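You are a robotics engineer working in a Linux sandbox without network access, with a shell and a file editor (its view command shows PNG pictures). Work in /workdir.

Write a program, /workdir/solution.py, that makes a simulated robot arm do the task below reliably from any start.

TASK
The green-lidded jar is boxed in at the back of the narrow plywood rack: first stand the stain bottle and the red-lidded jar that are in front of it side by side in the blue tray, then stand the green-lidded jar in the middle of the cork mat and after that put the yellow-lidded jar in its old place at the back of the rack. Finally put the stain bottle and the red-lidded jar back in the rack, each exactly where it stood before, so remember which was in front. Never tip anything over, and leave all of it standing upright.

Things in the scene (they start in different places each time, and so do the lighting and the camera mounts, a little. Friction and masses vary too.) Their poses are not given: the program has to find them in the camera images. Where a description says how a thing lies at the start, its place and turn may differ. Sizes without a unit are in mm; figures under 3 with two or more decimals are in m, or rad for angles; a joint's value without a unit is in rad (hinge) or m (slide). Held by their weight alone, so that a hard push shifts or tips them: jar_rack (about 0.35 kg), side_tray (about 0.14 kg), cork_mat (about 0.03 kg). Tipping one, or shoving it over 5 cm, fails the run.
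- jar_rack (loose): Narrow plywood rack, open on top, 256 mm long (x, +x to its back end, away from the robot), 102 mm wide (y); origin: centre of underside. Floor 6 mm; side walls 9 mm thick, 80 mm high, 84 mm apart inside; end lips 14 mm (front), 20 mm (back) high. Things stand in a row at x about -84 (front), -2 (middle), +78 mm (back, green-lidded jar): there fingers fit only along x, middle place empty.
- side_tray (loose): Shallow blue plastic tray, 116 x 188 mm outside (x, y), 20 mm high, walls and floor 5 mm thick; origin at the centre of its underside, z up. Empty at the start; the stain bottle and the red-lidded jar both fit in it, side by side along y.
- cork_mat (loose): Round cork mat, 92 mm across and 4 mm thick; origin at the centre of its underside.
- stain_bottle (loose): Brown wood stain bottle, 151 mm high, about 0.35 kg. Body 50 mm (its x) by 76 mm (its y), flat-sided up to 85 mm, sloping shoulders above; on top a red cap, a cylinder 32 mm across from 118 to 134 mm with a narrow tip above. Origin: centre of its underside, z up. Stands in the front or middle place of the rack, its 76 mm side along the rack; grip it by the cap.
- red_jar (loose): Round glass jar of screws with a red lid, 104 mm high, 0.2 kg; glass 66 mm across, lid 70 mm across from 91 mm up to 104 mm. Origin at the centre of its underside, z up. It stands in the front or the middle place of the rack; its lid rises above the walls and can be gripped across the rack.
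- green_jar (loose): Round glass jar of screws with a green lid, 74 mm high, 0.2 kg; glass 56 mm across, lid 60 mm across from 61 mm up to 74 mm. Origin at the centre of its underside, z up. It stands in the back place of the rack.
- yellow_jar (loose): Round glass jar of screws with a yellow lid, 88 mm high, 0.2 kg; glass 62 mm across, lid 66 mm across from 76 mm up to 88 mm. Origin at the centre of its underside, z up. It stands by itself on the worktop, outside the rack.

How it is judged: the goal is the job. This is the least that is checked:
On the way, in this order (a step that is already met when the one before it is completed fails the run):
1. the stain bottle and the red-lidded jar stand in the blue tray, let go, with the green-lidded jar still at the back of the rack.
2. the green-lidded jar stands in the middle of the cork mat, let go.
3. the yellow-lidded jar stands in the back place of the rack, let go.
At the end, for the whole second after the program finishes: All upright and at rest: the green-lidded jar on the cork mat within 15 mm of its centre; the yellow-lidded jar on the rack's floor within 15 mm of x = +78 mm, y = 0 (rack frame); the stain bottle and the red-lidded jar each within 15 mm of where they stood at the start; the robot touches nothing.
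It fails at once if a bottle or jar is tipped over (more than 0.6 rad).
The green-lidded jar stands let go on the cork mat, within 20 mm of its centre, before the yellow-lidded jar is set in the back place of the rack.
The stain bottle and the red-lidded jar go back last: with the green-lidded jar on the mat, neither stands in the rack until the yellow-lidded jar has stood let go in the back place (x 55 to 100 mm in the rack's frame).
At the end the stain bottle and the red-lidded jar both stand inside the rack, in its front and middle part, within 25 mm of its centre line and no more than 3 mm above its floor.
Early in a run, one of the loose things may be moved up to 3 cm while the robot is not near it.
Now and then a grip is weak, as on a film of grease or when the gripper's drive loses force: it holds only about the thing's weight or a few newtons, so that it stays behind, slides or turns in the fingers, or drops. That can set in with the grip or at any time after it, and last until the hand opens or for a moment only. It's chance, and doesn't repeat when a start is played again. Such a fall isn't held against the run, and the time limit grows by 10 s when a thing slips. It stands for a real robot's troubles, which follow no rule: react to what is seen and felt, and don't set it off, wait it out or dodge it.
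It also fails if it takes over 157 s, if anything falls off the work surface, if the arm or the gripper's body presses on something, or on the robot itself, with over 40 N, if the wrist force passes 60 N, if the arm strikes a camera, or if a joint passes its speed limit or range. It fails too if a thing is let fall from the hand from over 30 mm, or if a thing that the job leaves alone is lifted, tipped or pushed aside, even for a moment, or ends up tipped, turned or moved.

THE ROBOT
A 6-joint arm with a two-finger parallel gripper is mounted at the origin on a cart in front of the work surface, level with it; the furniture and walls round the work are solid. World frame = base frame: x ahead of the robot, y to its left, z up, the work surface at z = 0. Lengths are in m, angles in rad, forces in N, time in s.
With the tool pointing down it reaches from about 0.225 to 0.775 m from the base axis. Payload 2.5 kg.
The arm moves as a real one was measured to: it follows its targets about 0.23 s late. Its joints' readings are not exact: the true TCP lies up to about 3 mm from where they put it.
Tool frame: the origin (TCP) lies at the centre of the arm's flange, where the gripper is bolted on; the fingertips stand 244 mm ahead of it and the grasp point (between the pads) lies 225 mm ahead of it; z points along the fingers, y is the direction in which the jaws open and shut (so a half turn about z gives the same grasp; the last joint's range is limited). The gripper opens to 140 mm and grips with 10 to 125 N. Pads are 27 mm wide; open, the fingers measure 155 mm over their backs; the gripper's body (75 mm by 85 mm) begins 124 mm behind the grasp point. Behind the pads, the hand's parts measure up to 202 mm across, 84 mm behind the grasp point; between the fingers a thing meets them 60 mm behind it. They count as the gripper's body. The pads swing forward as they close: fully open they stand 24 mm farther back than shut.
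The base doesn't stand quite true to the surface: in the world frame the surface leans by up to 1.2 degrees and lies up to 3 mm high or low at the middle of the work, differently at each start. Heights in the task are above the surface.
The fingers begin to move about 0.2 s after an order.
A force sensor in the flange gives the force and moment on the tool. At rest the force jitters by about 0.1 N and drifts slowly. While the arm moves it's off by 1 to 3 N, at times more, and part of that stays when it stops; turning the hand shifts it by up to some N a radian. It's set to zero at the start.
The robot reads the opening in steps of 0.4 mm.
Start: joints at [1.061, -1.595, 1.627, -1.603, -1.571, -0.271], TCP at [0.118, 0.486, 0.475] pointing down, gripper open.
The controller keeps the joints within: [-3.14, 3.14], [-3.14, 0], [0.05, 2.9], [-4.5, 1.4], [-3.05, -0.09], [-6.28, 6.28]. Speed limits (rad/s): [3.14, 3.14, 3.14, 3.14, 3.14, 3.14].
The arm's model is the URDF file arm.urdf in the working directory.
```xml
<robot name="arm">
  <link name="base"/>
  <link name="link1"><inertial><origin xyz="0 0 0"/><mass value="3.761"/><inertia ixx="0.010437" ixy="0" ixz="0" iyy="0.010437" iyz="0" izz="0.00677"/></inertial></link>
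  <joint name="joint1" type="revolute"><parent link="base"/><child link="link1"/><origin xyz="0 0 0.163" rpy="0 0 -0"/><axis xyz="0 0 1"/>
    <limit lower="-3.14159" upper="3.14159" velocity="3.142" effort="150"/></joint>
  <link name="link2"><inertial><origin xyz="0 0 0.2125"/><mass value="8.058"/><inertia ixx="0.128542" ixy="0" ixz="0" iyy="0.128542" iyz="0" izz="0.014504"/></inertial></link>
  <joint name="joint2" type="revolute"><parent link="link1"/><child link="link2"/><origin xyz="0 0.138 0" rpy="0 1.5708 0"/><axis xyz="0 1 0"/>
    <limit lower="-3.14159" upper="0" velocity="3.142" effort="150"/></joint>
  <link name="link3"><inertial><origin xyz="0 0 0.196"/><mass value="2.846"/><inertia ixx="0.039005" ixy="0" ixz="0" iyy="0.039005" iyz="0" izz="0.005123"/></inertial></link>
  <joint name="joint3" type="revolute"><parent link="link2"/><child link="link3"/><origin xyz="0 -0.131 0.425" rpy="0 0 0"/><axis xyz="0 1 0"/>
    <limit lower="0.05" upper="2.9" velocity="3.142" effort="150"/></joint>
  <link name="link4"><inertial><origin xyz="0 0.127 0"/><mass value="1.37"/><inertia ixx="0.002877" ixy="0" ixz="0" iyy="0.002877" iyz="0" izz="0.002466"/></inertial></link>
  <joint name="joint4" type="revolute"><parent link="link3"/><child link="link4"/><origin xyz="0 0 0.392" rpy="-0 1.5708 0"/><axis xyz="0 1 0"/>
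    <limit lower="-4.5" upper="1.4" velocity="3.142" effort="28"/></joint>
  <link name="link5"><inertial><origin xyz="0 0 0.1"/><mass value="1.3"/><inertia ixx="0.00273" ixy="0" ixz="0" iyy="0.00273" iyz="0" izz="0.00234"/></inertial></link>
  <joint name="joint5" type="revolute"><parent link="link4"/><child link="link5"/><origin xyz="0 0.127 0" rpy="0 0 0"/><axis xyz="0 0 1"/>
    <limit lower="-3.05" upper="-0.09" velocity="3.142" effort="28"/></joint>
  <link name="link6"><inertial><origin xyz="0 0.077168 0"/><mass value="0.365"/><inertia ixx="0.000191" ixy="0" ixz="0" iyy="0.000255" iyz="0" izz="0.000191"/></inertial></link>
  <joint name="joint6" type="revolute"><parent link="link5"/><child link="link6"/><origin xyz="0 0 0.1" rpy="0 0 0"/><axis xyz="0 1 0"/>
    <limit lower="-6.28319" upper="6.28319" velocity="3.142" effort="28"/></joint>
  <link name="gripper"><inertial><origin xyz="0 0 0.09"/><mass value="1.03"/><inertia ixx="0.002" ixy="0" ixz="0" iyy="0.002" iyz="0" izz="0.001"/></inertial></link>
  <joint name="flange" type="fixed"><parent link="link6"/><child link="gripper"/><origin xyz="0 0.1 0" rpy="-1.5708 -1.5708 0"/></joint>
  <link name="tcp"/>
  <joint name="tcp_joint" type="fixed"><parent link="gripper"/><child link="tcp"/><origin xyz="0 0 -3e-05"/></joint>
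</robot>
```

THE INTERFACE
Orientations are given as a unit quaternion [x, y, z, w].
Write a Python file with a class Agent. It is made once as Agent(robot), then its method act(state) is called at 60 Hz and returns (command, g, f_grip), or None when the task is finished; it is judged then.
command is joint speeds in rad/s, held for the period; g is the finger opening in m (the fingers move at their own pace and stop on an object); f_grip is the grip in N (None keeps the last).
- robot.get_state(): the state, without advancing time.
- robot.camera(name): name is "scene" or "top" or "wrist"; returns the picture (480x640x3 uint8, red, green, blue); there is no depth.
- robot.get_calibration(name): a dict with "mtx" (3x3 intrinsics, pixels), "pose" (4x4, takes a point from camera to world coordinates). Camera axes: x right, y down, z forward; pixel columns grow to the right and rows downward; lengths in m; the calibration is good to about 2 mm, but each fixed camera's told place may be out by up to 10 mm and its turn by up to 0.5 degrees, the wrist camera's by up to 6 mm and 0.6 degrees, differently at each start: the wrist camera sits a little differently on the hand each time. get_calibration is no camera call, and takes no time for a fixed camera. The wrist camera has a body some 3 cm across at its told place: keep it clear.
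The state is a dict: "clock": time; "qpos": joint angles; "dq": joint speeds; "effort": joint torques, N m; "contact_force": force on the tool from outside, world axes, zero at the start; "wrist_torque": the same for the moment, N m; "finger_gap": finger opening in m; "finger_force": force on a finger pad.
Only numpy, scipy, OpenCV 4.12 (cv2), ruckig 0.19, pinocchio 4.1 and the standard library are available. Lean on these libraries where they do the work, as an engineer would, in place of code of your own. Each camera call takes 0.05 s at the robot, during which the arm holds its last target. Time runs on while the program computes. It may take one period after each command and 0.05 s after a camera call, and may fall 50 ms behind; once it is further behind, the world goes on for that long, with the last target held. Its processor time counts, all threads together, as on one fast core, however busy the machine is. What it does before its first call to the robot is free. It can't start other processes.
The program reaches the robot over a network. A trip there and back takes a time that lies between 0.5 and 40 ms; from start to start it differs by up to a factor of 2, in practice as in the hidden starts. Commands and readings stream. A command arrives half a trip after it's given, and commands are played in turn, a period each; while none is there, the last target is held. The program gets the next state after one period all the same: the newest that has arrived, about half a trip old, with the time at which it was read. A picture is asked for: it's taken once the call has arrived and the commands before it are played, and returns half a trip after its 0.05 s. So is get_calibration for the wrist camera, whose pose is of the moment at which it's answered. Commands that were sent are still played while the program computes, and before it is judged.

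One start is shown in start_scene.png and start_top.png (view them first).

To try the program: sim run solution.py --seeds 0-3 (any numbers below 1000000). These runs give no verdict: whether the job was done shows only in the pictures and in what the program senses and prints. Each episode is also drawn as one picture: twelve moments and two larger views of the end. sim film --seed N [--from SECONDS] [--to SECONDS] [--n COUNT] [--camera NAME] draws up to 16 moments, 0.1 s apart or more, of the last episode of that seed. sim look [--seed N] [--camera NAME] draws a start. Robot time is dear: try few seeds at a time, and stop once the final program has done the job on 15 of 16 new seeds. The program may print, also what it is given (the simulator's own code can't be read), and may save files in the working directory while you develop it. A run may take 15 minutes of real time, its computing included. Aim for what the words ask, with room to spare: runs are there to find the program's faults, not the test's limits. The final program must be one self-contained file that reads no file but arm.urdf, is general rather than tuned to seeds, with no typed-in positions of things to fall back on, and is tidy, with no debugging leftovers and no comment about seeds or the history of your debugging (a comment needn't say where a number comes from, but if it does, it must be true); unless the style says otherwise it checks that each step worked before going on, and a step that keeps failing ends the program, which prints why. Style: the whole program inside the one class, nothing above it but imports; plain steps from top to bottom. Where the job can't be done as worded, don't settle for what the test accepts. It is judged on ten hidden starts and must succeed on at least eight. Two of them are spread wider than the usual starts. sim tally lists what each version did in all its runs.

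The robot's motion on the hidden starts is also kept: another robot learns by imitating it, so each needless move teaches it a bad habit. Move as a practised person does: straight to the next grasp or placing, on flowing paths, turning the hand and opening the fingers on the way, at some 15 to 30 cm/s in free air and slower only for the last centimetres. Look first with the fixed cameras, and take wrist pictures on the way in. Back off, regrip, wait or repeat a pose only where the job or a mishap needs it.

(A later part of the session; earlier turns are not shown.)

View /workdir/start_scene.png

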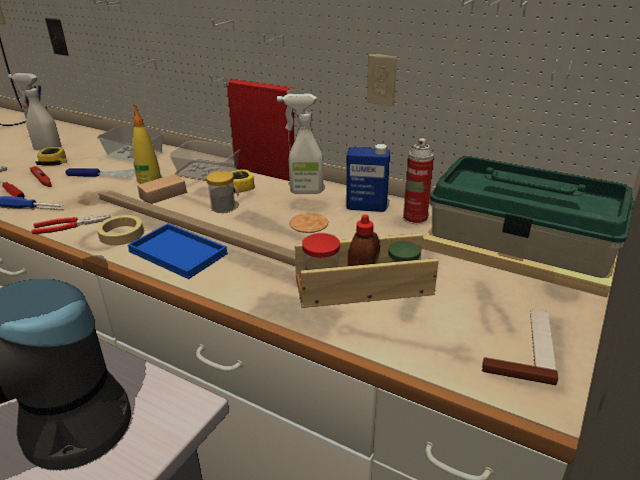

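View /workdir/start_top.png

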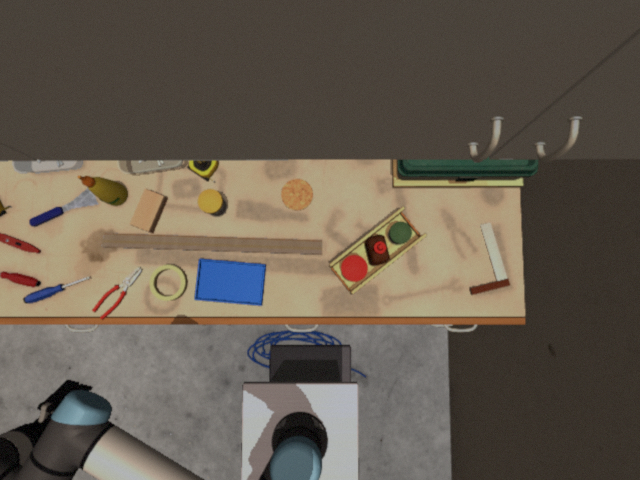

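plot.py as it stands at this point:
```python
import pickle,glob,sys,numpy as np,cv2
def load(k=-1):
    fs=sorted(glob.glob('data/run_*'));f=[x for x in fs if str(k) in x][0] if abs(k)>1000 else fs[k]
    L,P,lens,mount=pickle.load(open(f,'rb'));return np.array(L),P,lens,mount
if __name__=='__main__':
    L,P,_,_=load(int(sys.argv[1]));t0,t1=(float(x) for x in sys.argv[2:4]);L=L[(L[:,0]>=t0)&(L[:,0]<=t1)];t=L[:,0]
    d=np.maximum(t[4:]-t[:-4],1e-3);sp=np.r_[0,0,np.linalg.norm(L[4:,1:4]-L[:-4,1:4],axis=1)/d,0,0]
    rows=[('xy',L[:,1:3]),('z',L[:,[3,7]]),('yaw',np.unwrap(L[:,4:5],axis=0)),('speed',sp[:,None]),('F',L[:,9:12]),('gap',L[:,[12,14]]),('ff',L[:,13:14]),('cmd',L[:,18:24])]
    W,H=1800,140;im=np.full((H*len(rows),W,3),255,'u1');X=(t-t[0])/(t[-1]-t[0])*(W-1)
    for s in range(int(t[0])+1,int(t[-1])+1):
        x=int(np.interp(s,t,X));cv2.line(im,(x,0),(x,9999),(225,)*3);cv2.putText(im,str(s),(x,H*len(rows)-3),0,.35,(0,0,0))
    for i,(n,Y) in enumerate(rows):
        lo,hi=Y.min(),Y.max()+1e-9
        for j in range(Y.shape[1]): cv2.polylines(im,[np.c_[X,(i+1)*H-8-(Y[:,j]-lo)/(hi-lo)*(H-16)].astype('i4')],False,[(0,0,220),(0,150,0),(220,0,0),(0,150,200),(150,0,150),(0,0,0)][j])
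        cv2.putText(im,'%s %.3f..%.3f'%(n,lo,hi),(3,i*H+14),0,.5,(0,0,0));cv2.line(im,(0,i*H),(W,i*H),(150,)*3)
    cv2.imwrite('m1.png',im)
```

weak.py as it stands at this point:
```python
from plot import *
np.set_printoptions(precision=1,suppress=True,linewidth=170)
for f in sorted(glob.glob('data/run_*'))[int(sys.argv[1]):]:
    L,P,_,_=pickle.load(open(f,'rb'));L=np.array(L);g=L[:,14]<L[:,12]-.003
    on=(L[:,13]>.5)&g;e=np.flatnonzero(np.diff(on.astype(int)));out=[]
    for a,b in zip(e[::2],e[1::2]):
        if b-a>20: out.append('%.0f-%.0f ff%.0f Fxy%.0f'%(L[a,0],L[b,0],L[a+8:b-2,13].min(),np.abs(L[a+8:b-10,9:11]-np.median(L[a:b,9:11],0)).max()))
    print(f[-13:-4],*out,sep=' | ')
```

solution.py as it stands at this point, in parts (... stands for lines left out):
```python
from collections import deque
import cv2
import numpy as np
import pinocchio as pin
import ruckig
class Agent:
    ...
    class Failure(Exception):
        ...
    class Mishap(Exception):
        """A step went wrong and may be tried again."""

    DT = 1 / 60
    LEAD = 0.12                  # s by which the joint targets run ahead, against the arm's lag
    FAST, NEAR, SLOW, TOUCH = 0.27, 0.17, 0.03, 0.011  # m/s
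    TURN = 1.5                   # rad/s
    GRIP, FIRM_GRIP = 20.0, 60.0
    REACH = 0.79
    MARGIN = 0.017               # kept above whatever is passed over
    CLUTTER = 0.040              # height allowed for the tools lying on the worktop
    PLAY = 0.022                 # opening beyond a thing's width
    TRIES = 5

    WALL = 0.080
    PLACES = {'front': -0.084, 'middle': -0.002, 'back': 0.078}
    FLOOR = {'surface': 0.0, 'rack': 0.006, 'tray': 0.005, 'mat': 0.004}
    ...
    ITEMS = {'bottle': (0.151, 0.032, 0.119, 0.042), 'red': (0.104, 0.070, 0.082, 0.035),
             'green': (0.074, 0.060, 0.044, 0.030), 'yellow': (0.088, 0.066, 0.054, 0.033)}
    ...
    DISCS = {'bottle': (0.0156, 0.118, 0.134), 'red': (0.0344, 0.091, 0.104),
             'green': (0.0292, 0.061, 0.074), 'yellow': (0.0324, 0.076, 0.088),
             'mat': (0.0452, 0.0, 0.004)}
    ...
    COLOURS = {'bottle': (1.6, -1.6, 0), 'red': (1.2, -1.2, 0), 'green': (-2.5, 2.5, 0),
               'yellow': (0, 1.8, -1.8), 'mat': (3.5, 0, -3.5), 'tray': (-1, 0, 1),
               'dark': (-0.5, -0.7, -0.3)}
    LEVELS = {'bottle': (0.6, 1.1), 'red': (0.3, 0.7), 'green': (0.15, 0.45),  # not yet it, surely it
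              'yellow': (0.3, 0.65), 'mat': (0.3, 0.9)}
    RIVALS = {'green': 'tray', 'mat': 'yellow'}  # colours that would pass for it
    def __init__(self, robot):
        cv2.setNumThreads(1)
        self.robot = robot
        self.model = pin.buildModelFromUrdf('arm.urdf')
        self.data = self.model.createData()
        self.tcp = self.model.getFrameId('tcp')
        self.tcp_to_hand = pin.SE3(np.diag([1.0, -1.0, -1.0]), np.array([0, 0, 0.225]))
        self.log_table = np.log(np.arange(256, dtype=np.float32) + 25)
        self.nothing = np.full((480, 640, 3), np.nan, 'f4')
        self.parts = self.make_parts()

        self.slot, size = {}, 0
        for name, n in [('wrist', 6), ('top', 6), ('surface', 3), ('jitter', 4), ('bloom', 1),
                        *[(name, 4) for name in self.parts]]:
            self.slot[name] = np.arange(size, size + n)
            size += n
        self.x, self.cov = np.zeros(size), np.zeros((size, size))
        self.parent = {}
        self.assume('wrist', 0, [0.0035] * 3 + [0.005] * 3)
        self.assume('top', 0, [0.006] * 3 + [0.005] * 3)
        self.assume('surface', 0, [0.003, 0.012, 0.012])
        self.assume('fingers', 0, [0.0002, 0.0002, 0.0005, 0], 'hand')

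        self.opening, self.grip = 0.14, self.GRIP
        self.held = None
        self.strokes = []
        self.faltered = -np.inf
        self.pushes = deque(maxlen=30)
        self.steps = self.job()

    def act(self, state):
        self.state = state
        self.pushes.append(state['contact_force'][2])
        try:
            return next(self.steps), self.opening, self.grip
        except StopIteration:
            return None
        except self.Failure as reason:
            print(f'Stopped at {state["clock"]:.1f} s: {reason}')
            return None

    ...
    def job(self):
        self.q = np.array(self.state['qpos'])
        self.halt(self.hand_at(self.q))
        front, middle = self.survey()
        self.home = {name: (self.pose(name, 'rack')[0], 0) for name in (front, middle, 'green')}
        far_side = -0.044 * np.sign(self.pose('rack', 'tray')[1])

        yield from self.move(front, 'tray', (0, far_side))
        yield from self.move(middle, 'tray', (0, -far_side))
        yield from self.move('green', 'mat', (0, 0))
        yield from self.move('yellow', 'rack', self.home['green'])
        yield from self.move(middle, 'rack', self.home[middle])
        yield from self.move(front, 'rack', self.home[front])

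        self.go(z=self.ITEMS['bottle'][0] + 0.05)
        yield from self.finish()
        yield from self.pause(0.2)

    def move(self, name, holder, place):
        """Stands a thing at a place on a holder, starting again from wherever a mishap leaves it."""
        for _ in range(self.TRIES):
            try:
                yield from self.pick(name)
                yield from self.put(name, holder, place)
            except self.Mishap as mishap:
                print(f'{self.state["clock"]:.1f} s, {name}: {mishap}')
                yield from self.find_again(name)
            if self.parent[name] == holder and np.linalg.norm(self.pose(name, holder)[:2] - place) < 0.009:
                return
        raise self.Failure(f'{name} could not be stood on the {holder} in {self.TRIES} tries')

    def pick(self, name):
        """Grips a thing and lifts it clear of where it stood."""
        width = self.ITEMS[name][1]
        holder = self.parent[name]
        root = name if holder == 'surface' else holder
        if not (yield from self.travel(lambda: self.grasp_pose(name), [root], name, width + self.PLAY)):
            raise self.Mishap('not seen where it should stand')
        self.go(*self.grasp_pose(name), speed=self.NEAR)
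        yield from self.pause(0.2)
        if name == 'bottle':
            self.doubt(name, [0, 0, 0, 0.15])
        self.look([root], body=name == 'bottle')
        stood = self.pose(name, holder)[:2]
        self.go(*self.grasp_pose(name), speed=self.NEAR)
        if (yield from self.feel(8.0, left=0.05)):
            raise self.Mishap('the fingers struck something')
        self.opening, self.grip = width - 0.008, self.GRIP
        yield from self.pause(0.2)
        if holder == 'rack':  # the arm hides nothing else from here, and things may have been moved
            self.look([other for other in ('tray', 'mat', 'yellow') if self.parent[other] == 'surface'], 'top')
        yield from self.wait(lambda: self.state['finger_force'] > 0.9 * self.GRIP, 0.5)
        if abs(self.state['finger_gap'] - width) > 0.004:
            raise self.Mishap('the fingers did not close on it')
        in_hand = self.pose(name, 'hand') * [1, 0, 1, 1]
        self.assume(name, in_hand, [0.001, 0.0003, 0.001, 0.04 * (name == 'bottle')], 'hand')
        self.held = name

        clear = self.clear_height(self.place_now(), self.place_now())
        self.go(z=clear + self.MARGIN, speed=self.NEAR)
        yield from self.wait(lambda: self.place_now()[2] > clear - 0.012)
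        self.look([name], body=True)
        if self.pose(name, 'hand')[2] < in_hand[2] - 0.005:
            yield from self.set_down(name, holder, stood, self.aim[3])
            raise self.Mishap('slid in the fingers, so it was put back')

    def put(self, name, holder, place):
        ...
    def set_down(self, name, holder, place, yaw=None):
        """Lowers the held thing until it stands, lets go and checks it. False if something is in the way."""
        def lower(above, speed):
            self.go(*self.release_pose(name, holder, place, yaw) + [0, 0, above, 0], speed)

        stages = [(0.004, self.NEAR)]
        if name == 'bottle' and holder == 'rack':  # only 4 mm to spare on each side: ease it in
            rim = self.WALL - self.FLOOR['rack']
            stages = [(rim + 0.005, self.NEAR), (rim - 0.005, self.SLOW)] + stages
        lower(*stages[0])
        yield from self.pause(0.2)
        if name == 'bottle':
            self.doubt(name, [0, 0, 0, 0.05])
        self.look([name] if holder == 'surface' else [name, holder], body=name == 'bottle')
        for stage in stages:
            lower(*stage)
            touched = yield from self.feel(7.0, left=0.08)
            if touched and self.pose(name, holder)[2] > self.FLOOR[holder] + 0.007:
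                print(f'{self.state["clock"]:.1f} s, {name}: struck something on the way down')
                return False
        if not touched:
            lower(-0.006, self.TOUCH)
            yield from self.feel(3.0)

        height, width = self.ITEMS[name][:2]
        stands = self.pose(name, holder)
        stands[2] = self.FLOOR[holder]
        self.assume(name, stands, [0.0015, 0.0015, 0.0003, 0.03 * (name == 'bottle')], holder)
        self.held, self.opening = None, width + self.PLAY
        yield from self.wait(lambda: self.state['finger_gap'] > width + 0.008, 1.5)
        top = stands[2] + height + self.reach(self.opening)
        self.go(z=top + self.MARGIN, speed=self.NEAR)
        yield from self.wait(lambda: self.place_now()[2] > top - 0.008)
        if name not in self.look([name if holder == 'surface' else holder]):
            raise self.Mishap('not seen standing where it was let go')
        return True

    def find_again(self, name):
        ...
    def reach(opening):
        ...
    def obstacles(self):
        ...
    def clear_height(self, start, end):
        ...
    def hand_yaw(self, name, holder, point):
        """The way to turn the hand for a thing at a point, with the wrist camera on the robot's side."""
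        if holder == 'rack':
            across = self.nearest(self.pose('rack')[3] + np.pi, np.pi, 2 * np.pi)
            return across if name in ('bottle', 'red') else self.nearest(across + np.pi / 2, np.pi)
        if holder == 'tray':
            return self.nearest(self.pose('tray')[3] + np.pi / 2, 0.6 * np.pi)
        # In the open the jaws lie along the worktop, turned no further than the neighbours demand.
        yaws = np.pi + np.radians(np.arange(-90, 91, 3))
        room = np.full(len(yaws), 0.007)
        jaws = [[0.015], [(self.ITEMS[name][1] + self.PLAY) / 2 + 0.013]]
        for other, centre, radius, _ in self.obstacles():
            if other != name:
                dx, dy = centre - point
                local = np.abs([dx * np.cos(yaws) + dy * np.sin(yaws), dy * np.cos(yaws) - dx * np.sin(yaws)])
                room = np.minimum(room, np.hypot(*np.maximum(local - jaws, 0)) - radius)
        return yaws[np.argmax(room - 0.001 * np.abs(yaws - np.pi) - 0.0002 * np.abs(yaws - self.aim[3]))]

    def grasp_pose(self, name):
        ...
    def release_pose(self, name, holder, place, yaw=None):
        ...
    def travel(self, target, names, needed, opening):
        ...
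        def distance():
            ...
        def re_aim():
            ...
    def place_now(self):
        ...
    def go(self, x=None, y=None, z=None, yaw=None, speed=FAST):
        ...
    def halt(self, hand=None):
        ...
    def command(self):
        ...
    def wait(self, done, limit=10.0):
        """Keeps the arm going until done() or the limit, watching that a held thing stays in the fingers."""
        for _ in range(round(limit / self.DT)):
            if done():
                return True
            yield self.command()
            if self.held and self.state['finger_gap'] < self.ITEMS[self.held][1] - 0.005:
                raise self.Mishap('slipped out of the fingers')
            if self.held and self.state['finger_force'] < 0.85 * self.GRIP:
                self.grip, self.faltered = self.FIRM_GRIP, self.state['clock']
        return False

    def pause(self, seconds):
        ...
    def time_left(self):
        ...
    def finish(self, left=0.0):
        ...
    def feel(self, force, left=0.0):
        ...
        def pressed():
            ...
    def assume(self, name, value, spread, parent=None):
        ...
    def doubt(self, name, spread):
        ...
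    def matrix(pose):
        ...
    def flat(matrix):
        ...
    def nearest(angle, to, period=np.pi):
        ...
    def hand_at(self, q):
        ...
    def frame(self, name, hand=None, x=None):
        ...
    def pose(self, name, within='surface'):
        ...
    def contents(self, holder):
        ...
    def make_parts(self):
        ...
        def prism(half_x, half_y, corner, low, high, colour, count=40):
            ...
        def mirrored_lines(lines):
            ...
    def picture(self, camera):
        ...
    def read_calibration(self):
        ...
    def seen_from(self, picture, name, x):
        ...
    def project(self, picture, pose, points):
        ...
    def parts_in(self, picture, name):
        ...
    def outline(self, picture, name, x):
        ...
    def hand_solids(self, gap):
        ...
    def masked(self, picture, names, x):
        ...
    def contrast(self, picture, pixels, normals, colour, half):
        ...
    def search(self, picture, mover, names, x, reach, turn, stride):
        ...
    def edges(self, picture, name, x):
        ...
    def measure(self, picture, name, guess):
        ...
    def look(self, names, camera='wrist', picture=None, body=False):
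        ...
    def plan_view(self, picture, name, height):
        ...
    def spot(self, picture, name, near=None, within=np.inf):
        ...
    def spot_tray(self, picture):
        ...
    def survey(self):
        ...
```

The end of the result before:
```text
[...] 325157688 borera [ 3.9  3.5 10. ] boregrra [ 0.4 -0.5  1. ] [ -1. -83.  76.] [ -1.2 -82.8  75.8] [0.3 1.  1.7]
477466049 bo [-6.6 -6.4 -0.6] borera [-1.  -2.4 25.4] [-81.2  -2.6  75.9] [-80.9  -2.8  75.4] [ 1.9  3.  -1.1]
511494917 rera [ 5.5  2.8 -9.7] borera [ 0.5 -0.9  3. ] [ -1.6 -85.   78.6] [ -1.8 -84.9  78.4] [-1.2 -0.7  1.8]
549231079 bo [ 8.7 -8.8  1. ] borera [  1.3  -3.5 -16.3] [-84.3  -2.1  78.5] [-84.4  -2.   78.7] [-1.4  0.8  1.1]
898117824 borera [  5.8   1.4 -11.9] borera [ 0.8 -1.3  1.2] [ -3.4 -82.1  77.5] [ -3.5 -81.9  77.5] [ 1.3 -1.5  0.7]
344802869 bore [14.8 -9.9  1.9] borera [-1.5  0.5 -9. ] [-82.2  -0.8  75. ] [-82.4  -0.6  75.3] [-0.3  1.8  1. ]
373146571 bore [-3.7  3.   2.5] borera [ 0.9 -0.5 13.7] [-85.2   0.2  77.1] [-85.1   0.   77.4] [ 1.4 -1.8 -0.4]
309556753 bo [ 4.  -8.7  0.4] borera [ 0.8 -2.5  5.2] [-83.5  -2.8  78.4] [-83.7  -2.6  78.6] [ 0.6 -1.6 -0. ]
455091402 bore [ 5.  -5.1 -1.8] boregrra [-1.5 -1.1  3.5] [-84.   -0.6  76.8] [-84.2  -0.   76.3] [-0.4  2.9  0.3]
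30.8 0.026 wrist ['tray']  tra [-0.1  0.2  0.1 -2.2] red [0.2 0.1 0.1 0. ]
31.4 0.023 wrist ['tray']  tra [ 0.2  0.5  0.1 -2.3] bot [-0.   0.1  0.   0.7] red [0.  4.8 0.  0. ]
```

```bash
cd /workdir; python - <<'E'
s=open('solution.py').read()
def rep(a,b):
    global s
    assert s.count(a)==1,(s.count(a),a)
    s=s.replace(a,b)
def span(a,b,new):
    global s
    i=s.index(a);j=s.index(b,i);s=s[:i]+new+s[j:]
rep("    GRIP, FIRM_GRIP = 20.0, 60.0\n    REACH = 0.79\n","    GRIP = 20.0                  # N\n    REACH = 0.79                 # nothing is sought farther from the base\n")
rep("self.opening, self.grip\n","self.opening, self.GRIP\n")
rep("self.opening, self.grip = 0.14, self.GRIP","self.opening = 0.14")
rep("self.opening, self.grip = width - 0.008, self.GRIP","self.opening = width - 0.008")
rep("self.grip, self.faltered = self.FIRM_GRIP, self.state['clock']","self.faltered = self.state['clock']")
rep("""                yield from self.pick(name)
                yield from self.put(name, holder, place)
""","""                if (yield from self.pick(name)):
                    yield from self.put(name, holder, place)
""")
rep('''"""Grips a thing and lifts it clear of where it stood."""''','''"""Grips a thing and lifts it clear of where it stood. Returns whether it is now in the hand."""''')
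rep("""            yield from self.set_down(name, holder, stood, self.aim[3])
            raise self.Mishap('slid in the fingers, so it was put back')
""","""            self.report(f'{name} slides in the fingers: putting it back for a new grip')
            yield from self.set_down(name, holder, stood, self.aim[3])
        return self.held == name
""")
rep("""print(f'{self.state["clock"]:.1f} s, {name}: {mishap}')""","self.report(f'{name} {mishap}')")
rep("""print(f'{self.state["clock"]:.1f} s, {name}: struck something on the way down')""","self.report(f'{name} met something on the way down')")
rep("""print(f'Stopped at {state["clock"]:.1f} s: {reason}')
            return None
""","""self.report(f'stopped, because {reason}')
            return None

    def report(self, text):
        print(f'{self.state["clock"]:.1f} s: {text}')
""")
rep("'not seen where it should stand'","'is not seen where it should stand'")
rep("'the fingers struck something'","'cannot be reached: the fingers met something'")
rep("'the fingers did not close on it'","'is not between the fingers'")
rep("'not seen standing where it was let go'","'is not seen standing where it was let go'")
rep("else self.nearest(across + np.pi / 2, np.pi)","else across + np.pi / 2")
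span("        self.home = {name","    def move(","""        home = {name: (self.pose(name, 'rack')[0], 0) for name in (front, middle, 'green')}
        far_side = -0.044 * np.sign(self.pose('rack', 'tray')[1])

        yield from self.move(front, 'tray', (0, far_side))
        yield from self.move(middle, 'tray', (0, -far_side))
        yield from self.move('green', 'mat', (0, 0))
        yield from self.move('yellow', 'rack', home['green'])
        yield from self.move(middle, 'rack', home[middle])
        yield from self.move(front, 'rack', home[front])
        yield from self.finish()

""")
open('solution.py','w').write(s)
E
cat > seq2.py <<'E'
from plot import *
from solution import Agent
np.set_printoptions(precision=1,suppress=True,linewidth=190)
rng=np.random.default_rng(0);bad=0;n=0
for f in sorted(glob.glob('data/run_*'))[3:]:
  L,P,lens,mount=pickle.load(open(f,'rb'));L=np.array(L);res=[]
  for k in range(4):
    a=Agent(None);a.lens,a.mount=lens,mount
    a.x,a.cov,a.parent=P[0]['pre'][0].copy(),P[0]['pre'][1].copy(),dict(P[0]['pre'][2])
    for i,p in enumerate(P[:4]):
        pic=dict(p['pic'],log=cv2.LUT(p['pic']['image'],a.log_table))
        if i==2 and k: t=rng.uniform(0,6.3);a.x[a.slot['rack']]+=[.028*np.cos(t),.028*np.sin(t),0,rng.uniform(-.05,.05)]
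        seen=a.look(p['names'],picture=pic,body=p['body'])
        if i==0: a.doubt('bottle',[0,0,0,.1])
    res.append(np.array([a.pose(m)[:2] for m in('bottle','red','rack')]))
  print(f[-13:-4],np.abs(np.array(res[1:])-res[0]).max(2).ravel()*1e3)
E
python seq2.py
cat > ht.py <<'E'
from plot import *
from solution import Agent
L,P,lens,mount=load(226662779839);a=Agent(None);a.lens,a.mount=lens,mount;a.x=P[-1]['x'];a.parent=P[-1]['pre'][2]
W=[p for p in P if p['pic']['camera']=='wrist']
def rect(t,c,z,h):
    p=min(W,key=lambda p:abs(p['t']-t));pose=a.seen_from(p['pic'],'surface',p['x']);g=np.arange(-h,h,.001);X,Y=np.meshgrid(c[0]+g,c[1]+g,indexing='ij')
    uv=a.project(p['pic'],pose,np.c_[X.ravel(),Y.ravel(),X.ravel()*0+z]).reshape(*X.shape,2).astype('f4');return cv2.remap(p['pic']['image'],uv,None,1).astype('f4')
for n,c,h,t in(('tape',(.735,.27),.022,(23.7,26.4)),('block',(.625,.43),.05,(24.3,26.4))):
    print(n,[(z,int(np.abs(rect(t[0],c,z/1e3,h)-rect(t[1],c,z/1e3,h)).mean())) for z in range(15,60,4)])
E
python ht.py
```

```text
810526052 [0.1 0.1 0.  0.  0.6 0.7 0.  0.6 0.4]
941439654 [0.9 0.5 0.5 1.3 0.7 0.8 1.  0.4 0.8]
022220539 [1.  0.4 0.8 0.4 0.1 0.4 0.1 0.  0.2]
150142942 [0.1 0.4 0.3 0.1 0.7 0.3 0.1 0.2 0.3]
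491882279 [0.1 0.2 0.1 0.9 0.3 0.8 0.7 0.4 0.4]
394044356 [0.1 0.1 0.1 0.2 0.1 0.3 0.1 0.  0.2]
597783893 [0.8 0.3 0.6 0.5 0.3 0.2 0.1 0.2 0.2]
126504656 [0.  0.1 0.1 1.  0.5 0.5 0.  0.1 0.1]
325157638 [0.3 0.2 0.4 0.4 0.3 0.4 0.7 0.5 0.7]
325157688 [1.1 0.6 0.6 0.8 0.4 0.7 1.6 1.  0.9]
477466049 [0.2 0.3 0.3 0.1 0.3 1.4 0.2 0.4 1.3]
511494917 [0.6 0.2 0.8 0.8 0.3 0.5 0.4 0.2 0.5]
549231079 [0.3 0.3 0.3 0.2 0.4 0.4 0.2 1.1 1.1]
898117824 [0.3 0.2 0.1 0.3 0.2 0.2 1.  0.5 0.7]
344802869 [0.4 0.4 0.4 0.2 0.7 1.  0.5 0.4 0.4]
373146571 [0.2 0.5 1.2 0.3 0.6 0.9 0.3 0.5 1.2]
309556753 [0.8 1.  0.6 0.6 0.6 0.4 0.2 0.8 0.8]
455091402 [0.5 0.9 0.9 0.  0.1 0.1 0.1 0.2 0.2]
tape [(15, 21), (19, 19), (23, 17), (27, 17), (31, 15), (35, 12), (39, 11), (43, 12), (47, 14), (51, 17), (55, 20), (59, 24)]
block [(15, 15), (19, 14), (23, 14), (27, 14), (31, 14), (35, 16), (39, 17), (43, 19), (47, 21), (51, 22), (55, 23), (59, 25)]
```

```bash
cd /workdir; cat > inj.txt <<'E'
    PLAN=__PLAN__
    def command(s):
        if not hasattr(s,'n'): s.n={}; s.t0=None; s.until=-1; s.was=None; s.plan=list(s.PLAN)
        if s.held!=s.was:
            s.was=s.held; s.t0=s.state['clock']; s.src=s.place_now()
        if s.held and s.plan and s.plan[0][0]==s.held:
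            _,kind,v,dur,d=s.plan[0]; far=np.linalg.norm((s.place_now()-s.src)[:2])>.1
            hit={'t':s.state['clock']-s.t0>=v,'low':far and s.pose(s.held)[2]<v}[kind]
            if hit: print('  INJECT',s.plan.pop(0),'%.1f'%s.state['clock'],s.pose(s.held)*1e3); s.until=s.state['clock']+dur; s.w=s.state['finger_gap']+d
        return super().command()
    _act=act
    def act(s,st):
        r=s._act(st)
        if r is not None and st['clock']<getattr(s,'until',-1): r=(r[0],s.w,r[2])
        return r
    miss=True
    def release_pose(s,name,holder,place,yaw=None):
        if name=='bottle' and holder=='rack' and s.miss: place=(place[0],.008)
        return super().release_pose(name,holder,place,yaw)
    def report(s,t):
        super().report(t)
        if 'met something' in t: s.miss=False
E
sed "s/__PLAN__/[('green','t',0.0,0.03,.0005),('green','low',0.06,.3,.003),('yellow','t',0.15,.3,.003),('red','t',0.1,.3,.003)]/" inj.txt > i.txt; python mkdev.py i.txt; sim run dev.py --seeds 28 | sed 's/(forces.*limit)//'
sed "s/__PLAN__/[('red','low',0.065,.3,.003),('bottle','low',0.065,.3,.003),('yellow','t',0.0,.045,.0005)]/" inj.txt > i.txt; python mkdev.py i.txt; sim run dev.py --seeds 22 | sed 's/(forces.*limit)//'
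```

```text
seed 28: stopped at 51.49 s: the program stopped with an error, or used up its computing time (51.49 s, 0.17 s of it while the program computed)
  peaks : {'wrist_N': 19.74, 'joint_speed': 0.56}
  printed:
    Traceback (most recent call last):
      File "/workdir/dev.py", line 828, in act
        r=s._act(st)
      File "/workdir/dev.py", line 800, in act
        print('tag',str(s.tag)[-9:],*['%s/%s%s'%(n,s.parent[n],s.x[s.slot[n]][:2]*1e3) for n in s.ITEMS],'home',*['%s %.1f'%(k[0],v[0]*1e3) for k,v in s.home.items()],'| touch',*s.T)
                                                                                                                                                       ^^^^^^
    AttributeError: 'Agent' object has no attribute 'home'
      4.0 jump top mat [-17.5  -5.1   0.    0. ]
      INJECT ('green', 't', 0.0, 0.03, 0.0005) 18.3 [  514.3  -318.4     5.7 -1031.5]
      INJECT ('green', 'low', 0.06, 0.3, 0.003) 20.6 [  635.2   -42.1    59.  -1557.2]
      INJECT ('yellow', 't', 0.15, 0.3, 0.003) 23.7 [679.1 140.1   0.6  -0.1]
      24.1 jump wrist yellow [  3.9  -0.2 -37.    0. ]
    24.3 s: yellow slipped out of the fingers
      INJECT ('red', 't', 0.1, 0.3, 0.003) 35.0 [  401.9   115.6     5.6 -1458.8]
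    35.5 s: red slipped out of the fingers
      36.8 jump wrist red [-0.3  0.9  4.9  0. ]
    48.2 s: bottle met something on the way down
seed 28 drawn, picture: /workdir/pics/film_41_28.png
1 run
seed 22: stopped at 10.95 s: the program stopped with an error, or used up its computing time (10.95 s, 0.11 s of it while the program computed)
  peaks : {'wrist_N': 4.1, 'joint_speed': 0.39}
  printed:
    Traceback (most recent call last):
      File "/workdir/dev.py", line 828, in act
        r=s._act(st)
      File "/workdir/dev.py", line 800, in act
        print('tag',str(s.tag)[-9:],*['%s/%s%s'%(n,s.parent[n],s.x[s.slot[n]][:2]*1e3) for n in s.ITEMS],'home',*['%s %.1f'%(k[0],v[0]*1e3) for k,v in s.home.items()],'| touch',*s.T)
                                                                                                                                                       ^^^^^^
    AttributeError: 'Agent' object has no attribute 'home'
      INJECT ('red', 'low', 0.065, 0.3, 0.003) 6.7 [  419.6   240.     65.  -1425.4]
    7.2 s: red slipped out of the fingers
    10.9 s: stopped, because red is not to be seen standing upright
seed 22 drawn, picture: /workdir/pics/film_42_22.png
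1 run
```

View /workdir/pics/film_42_22.png

View /workdir/pics/film_41_28.png

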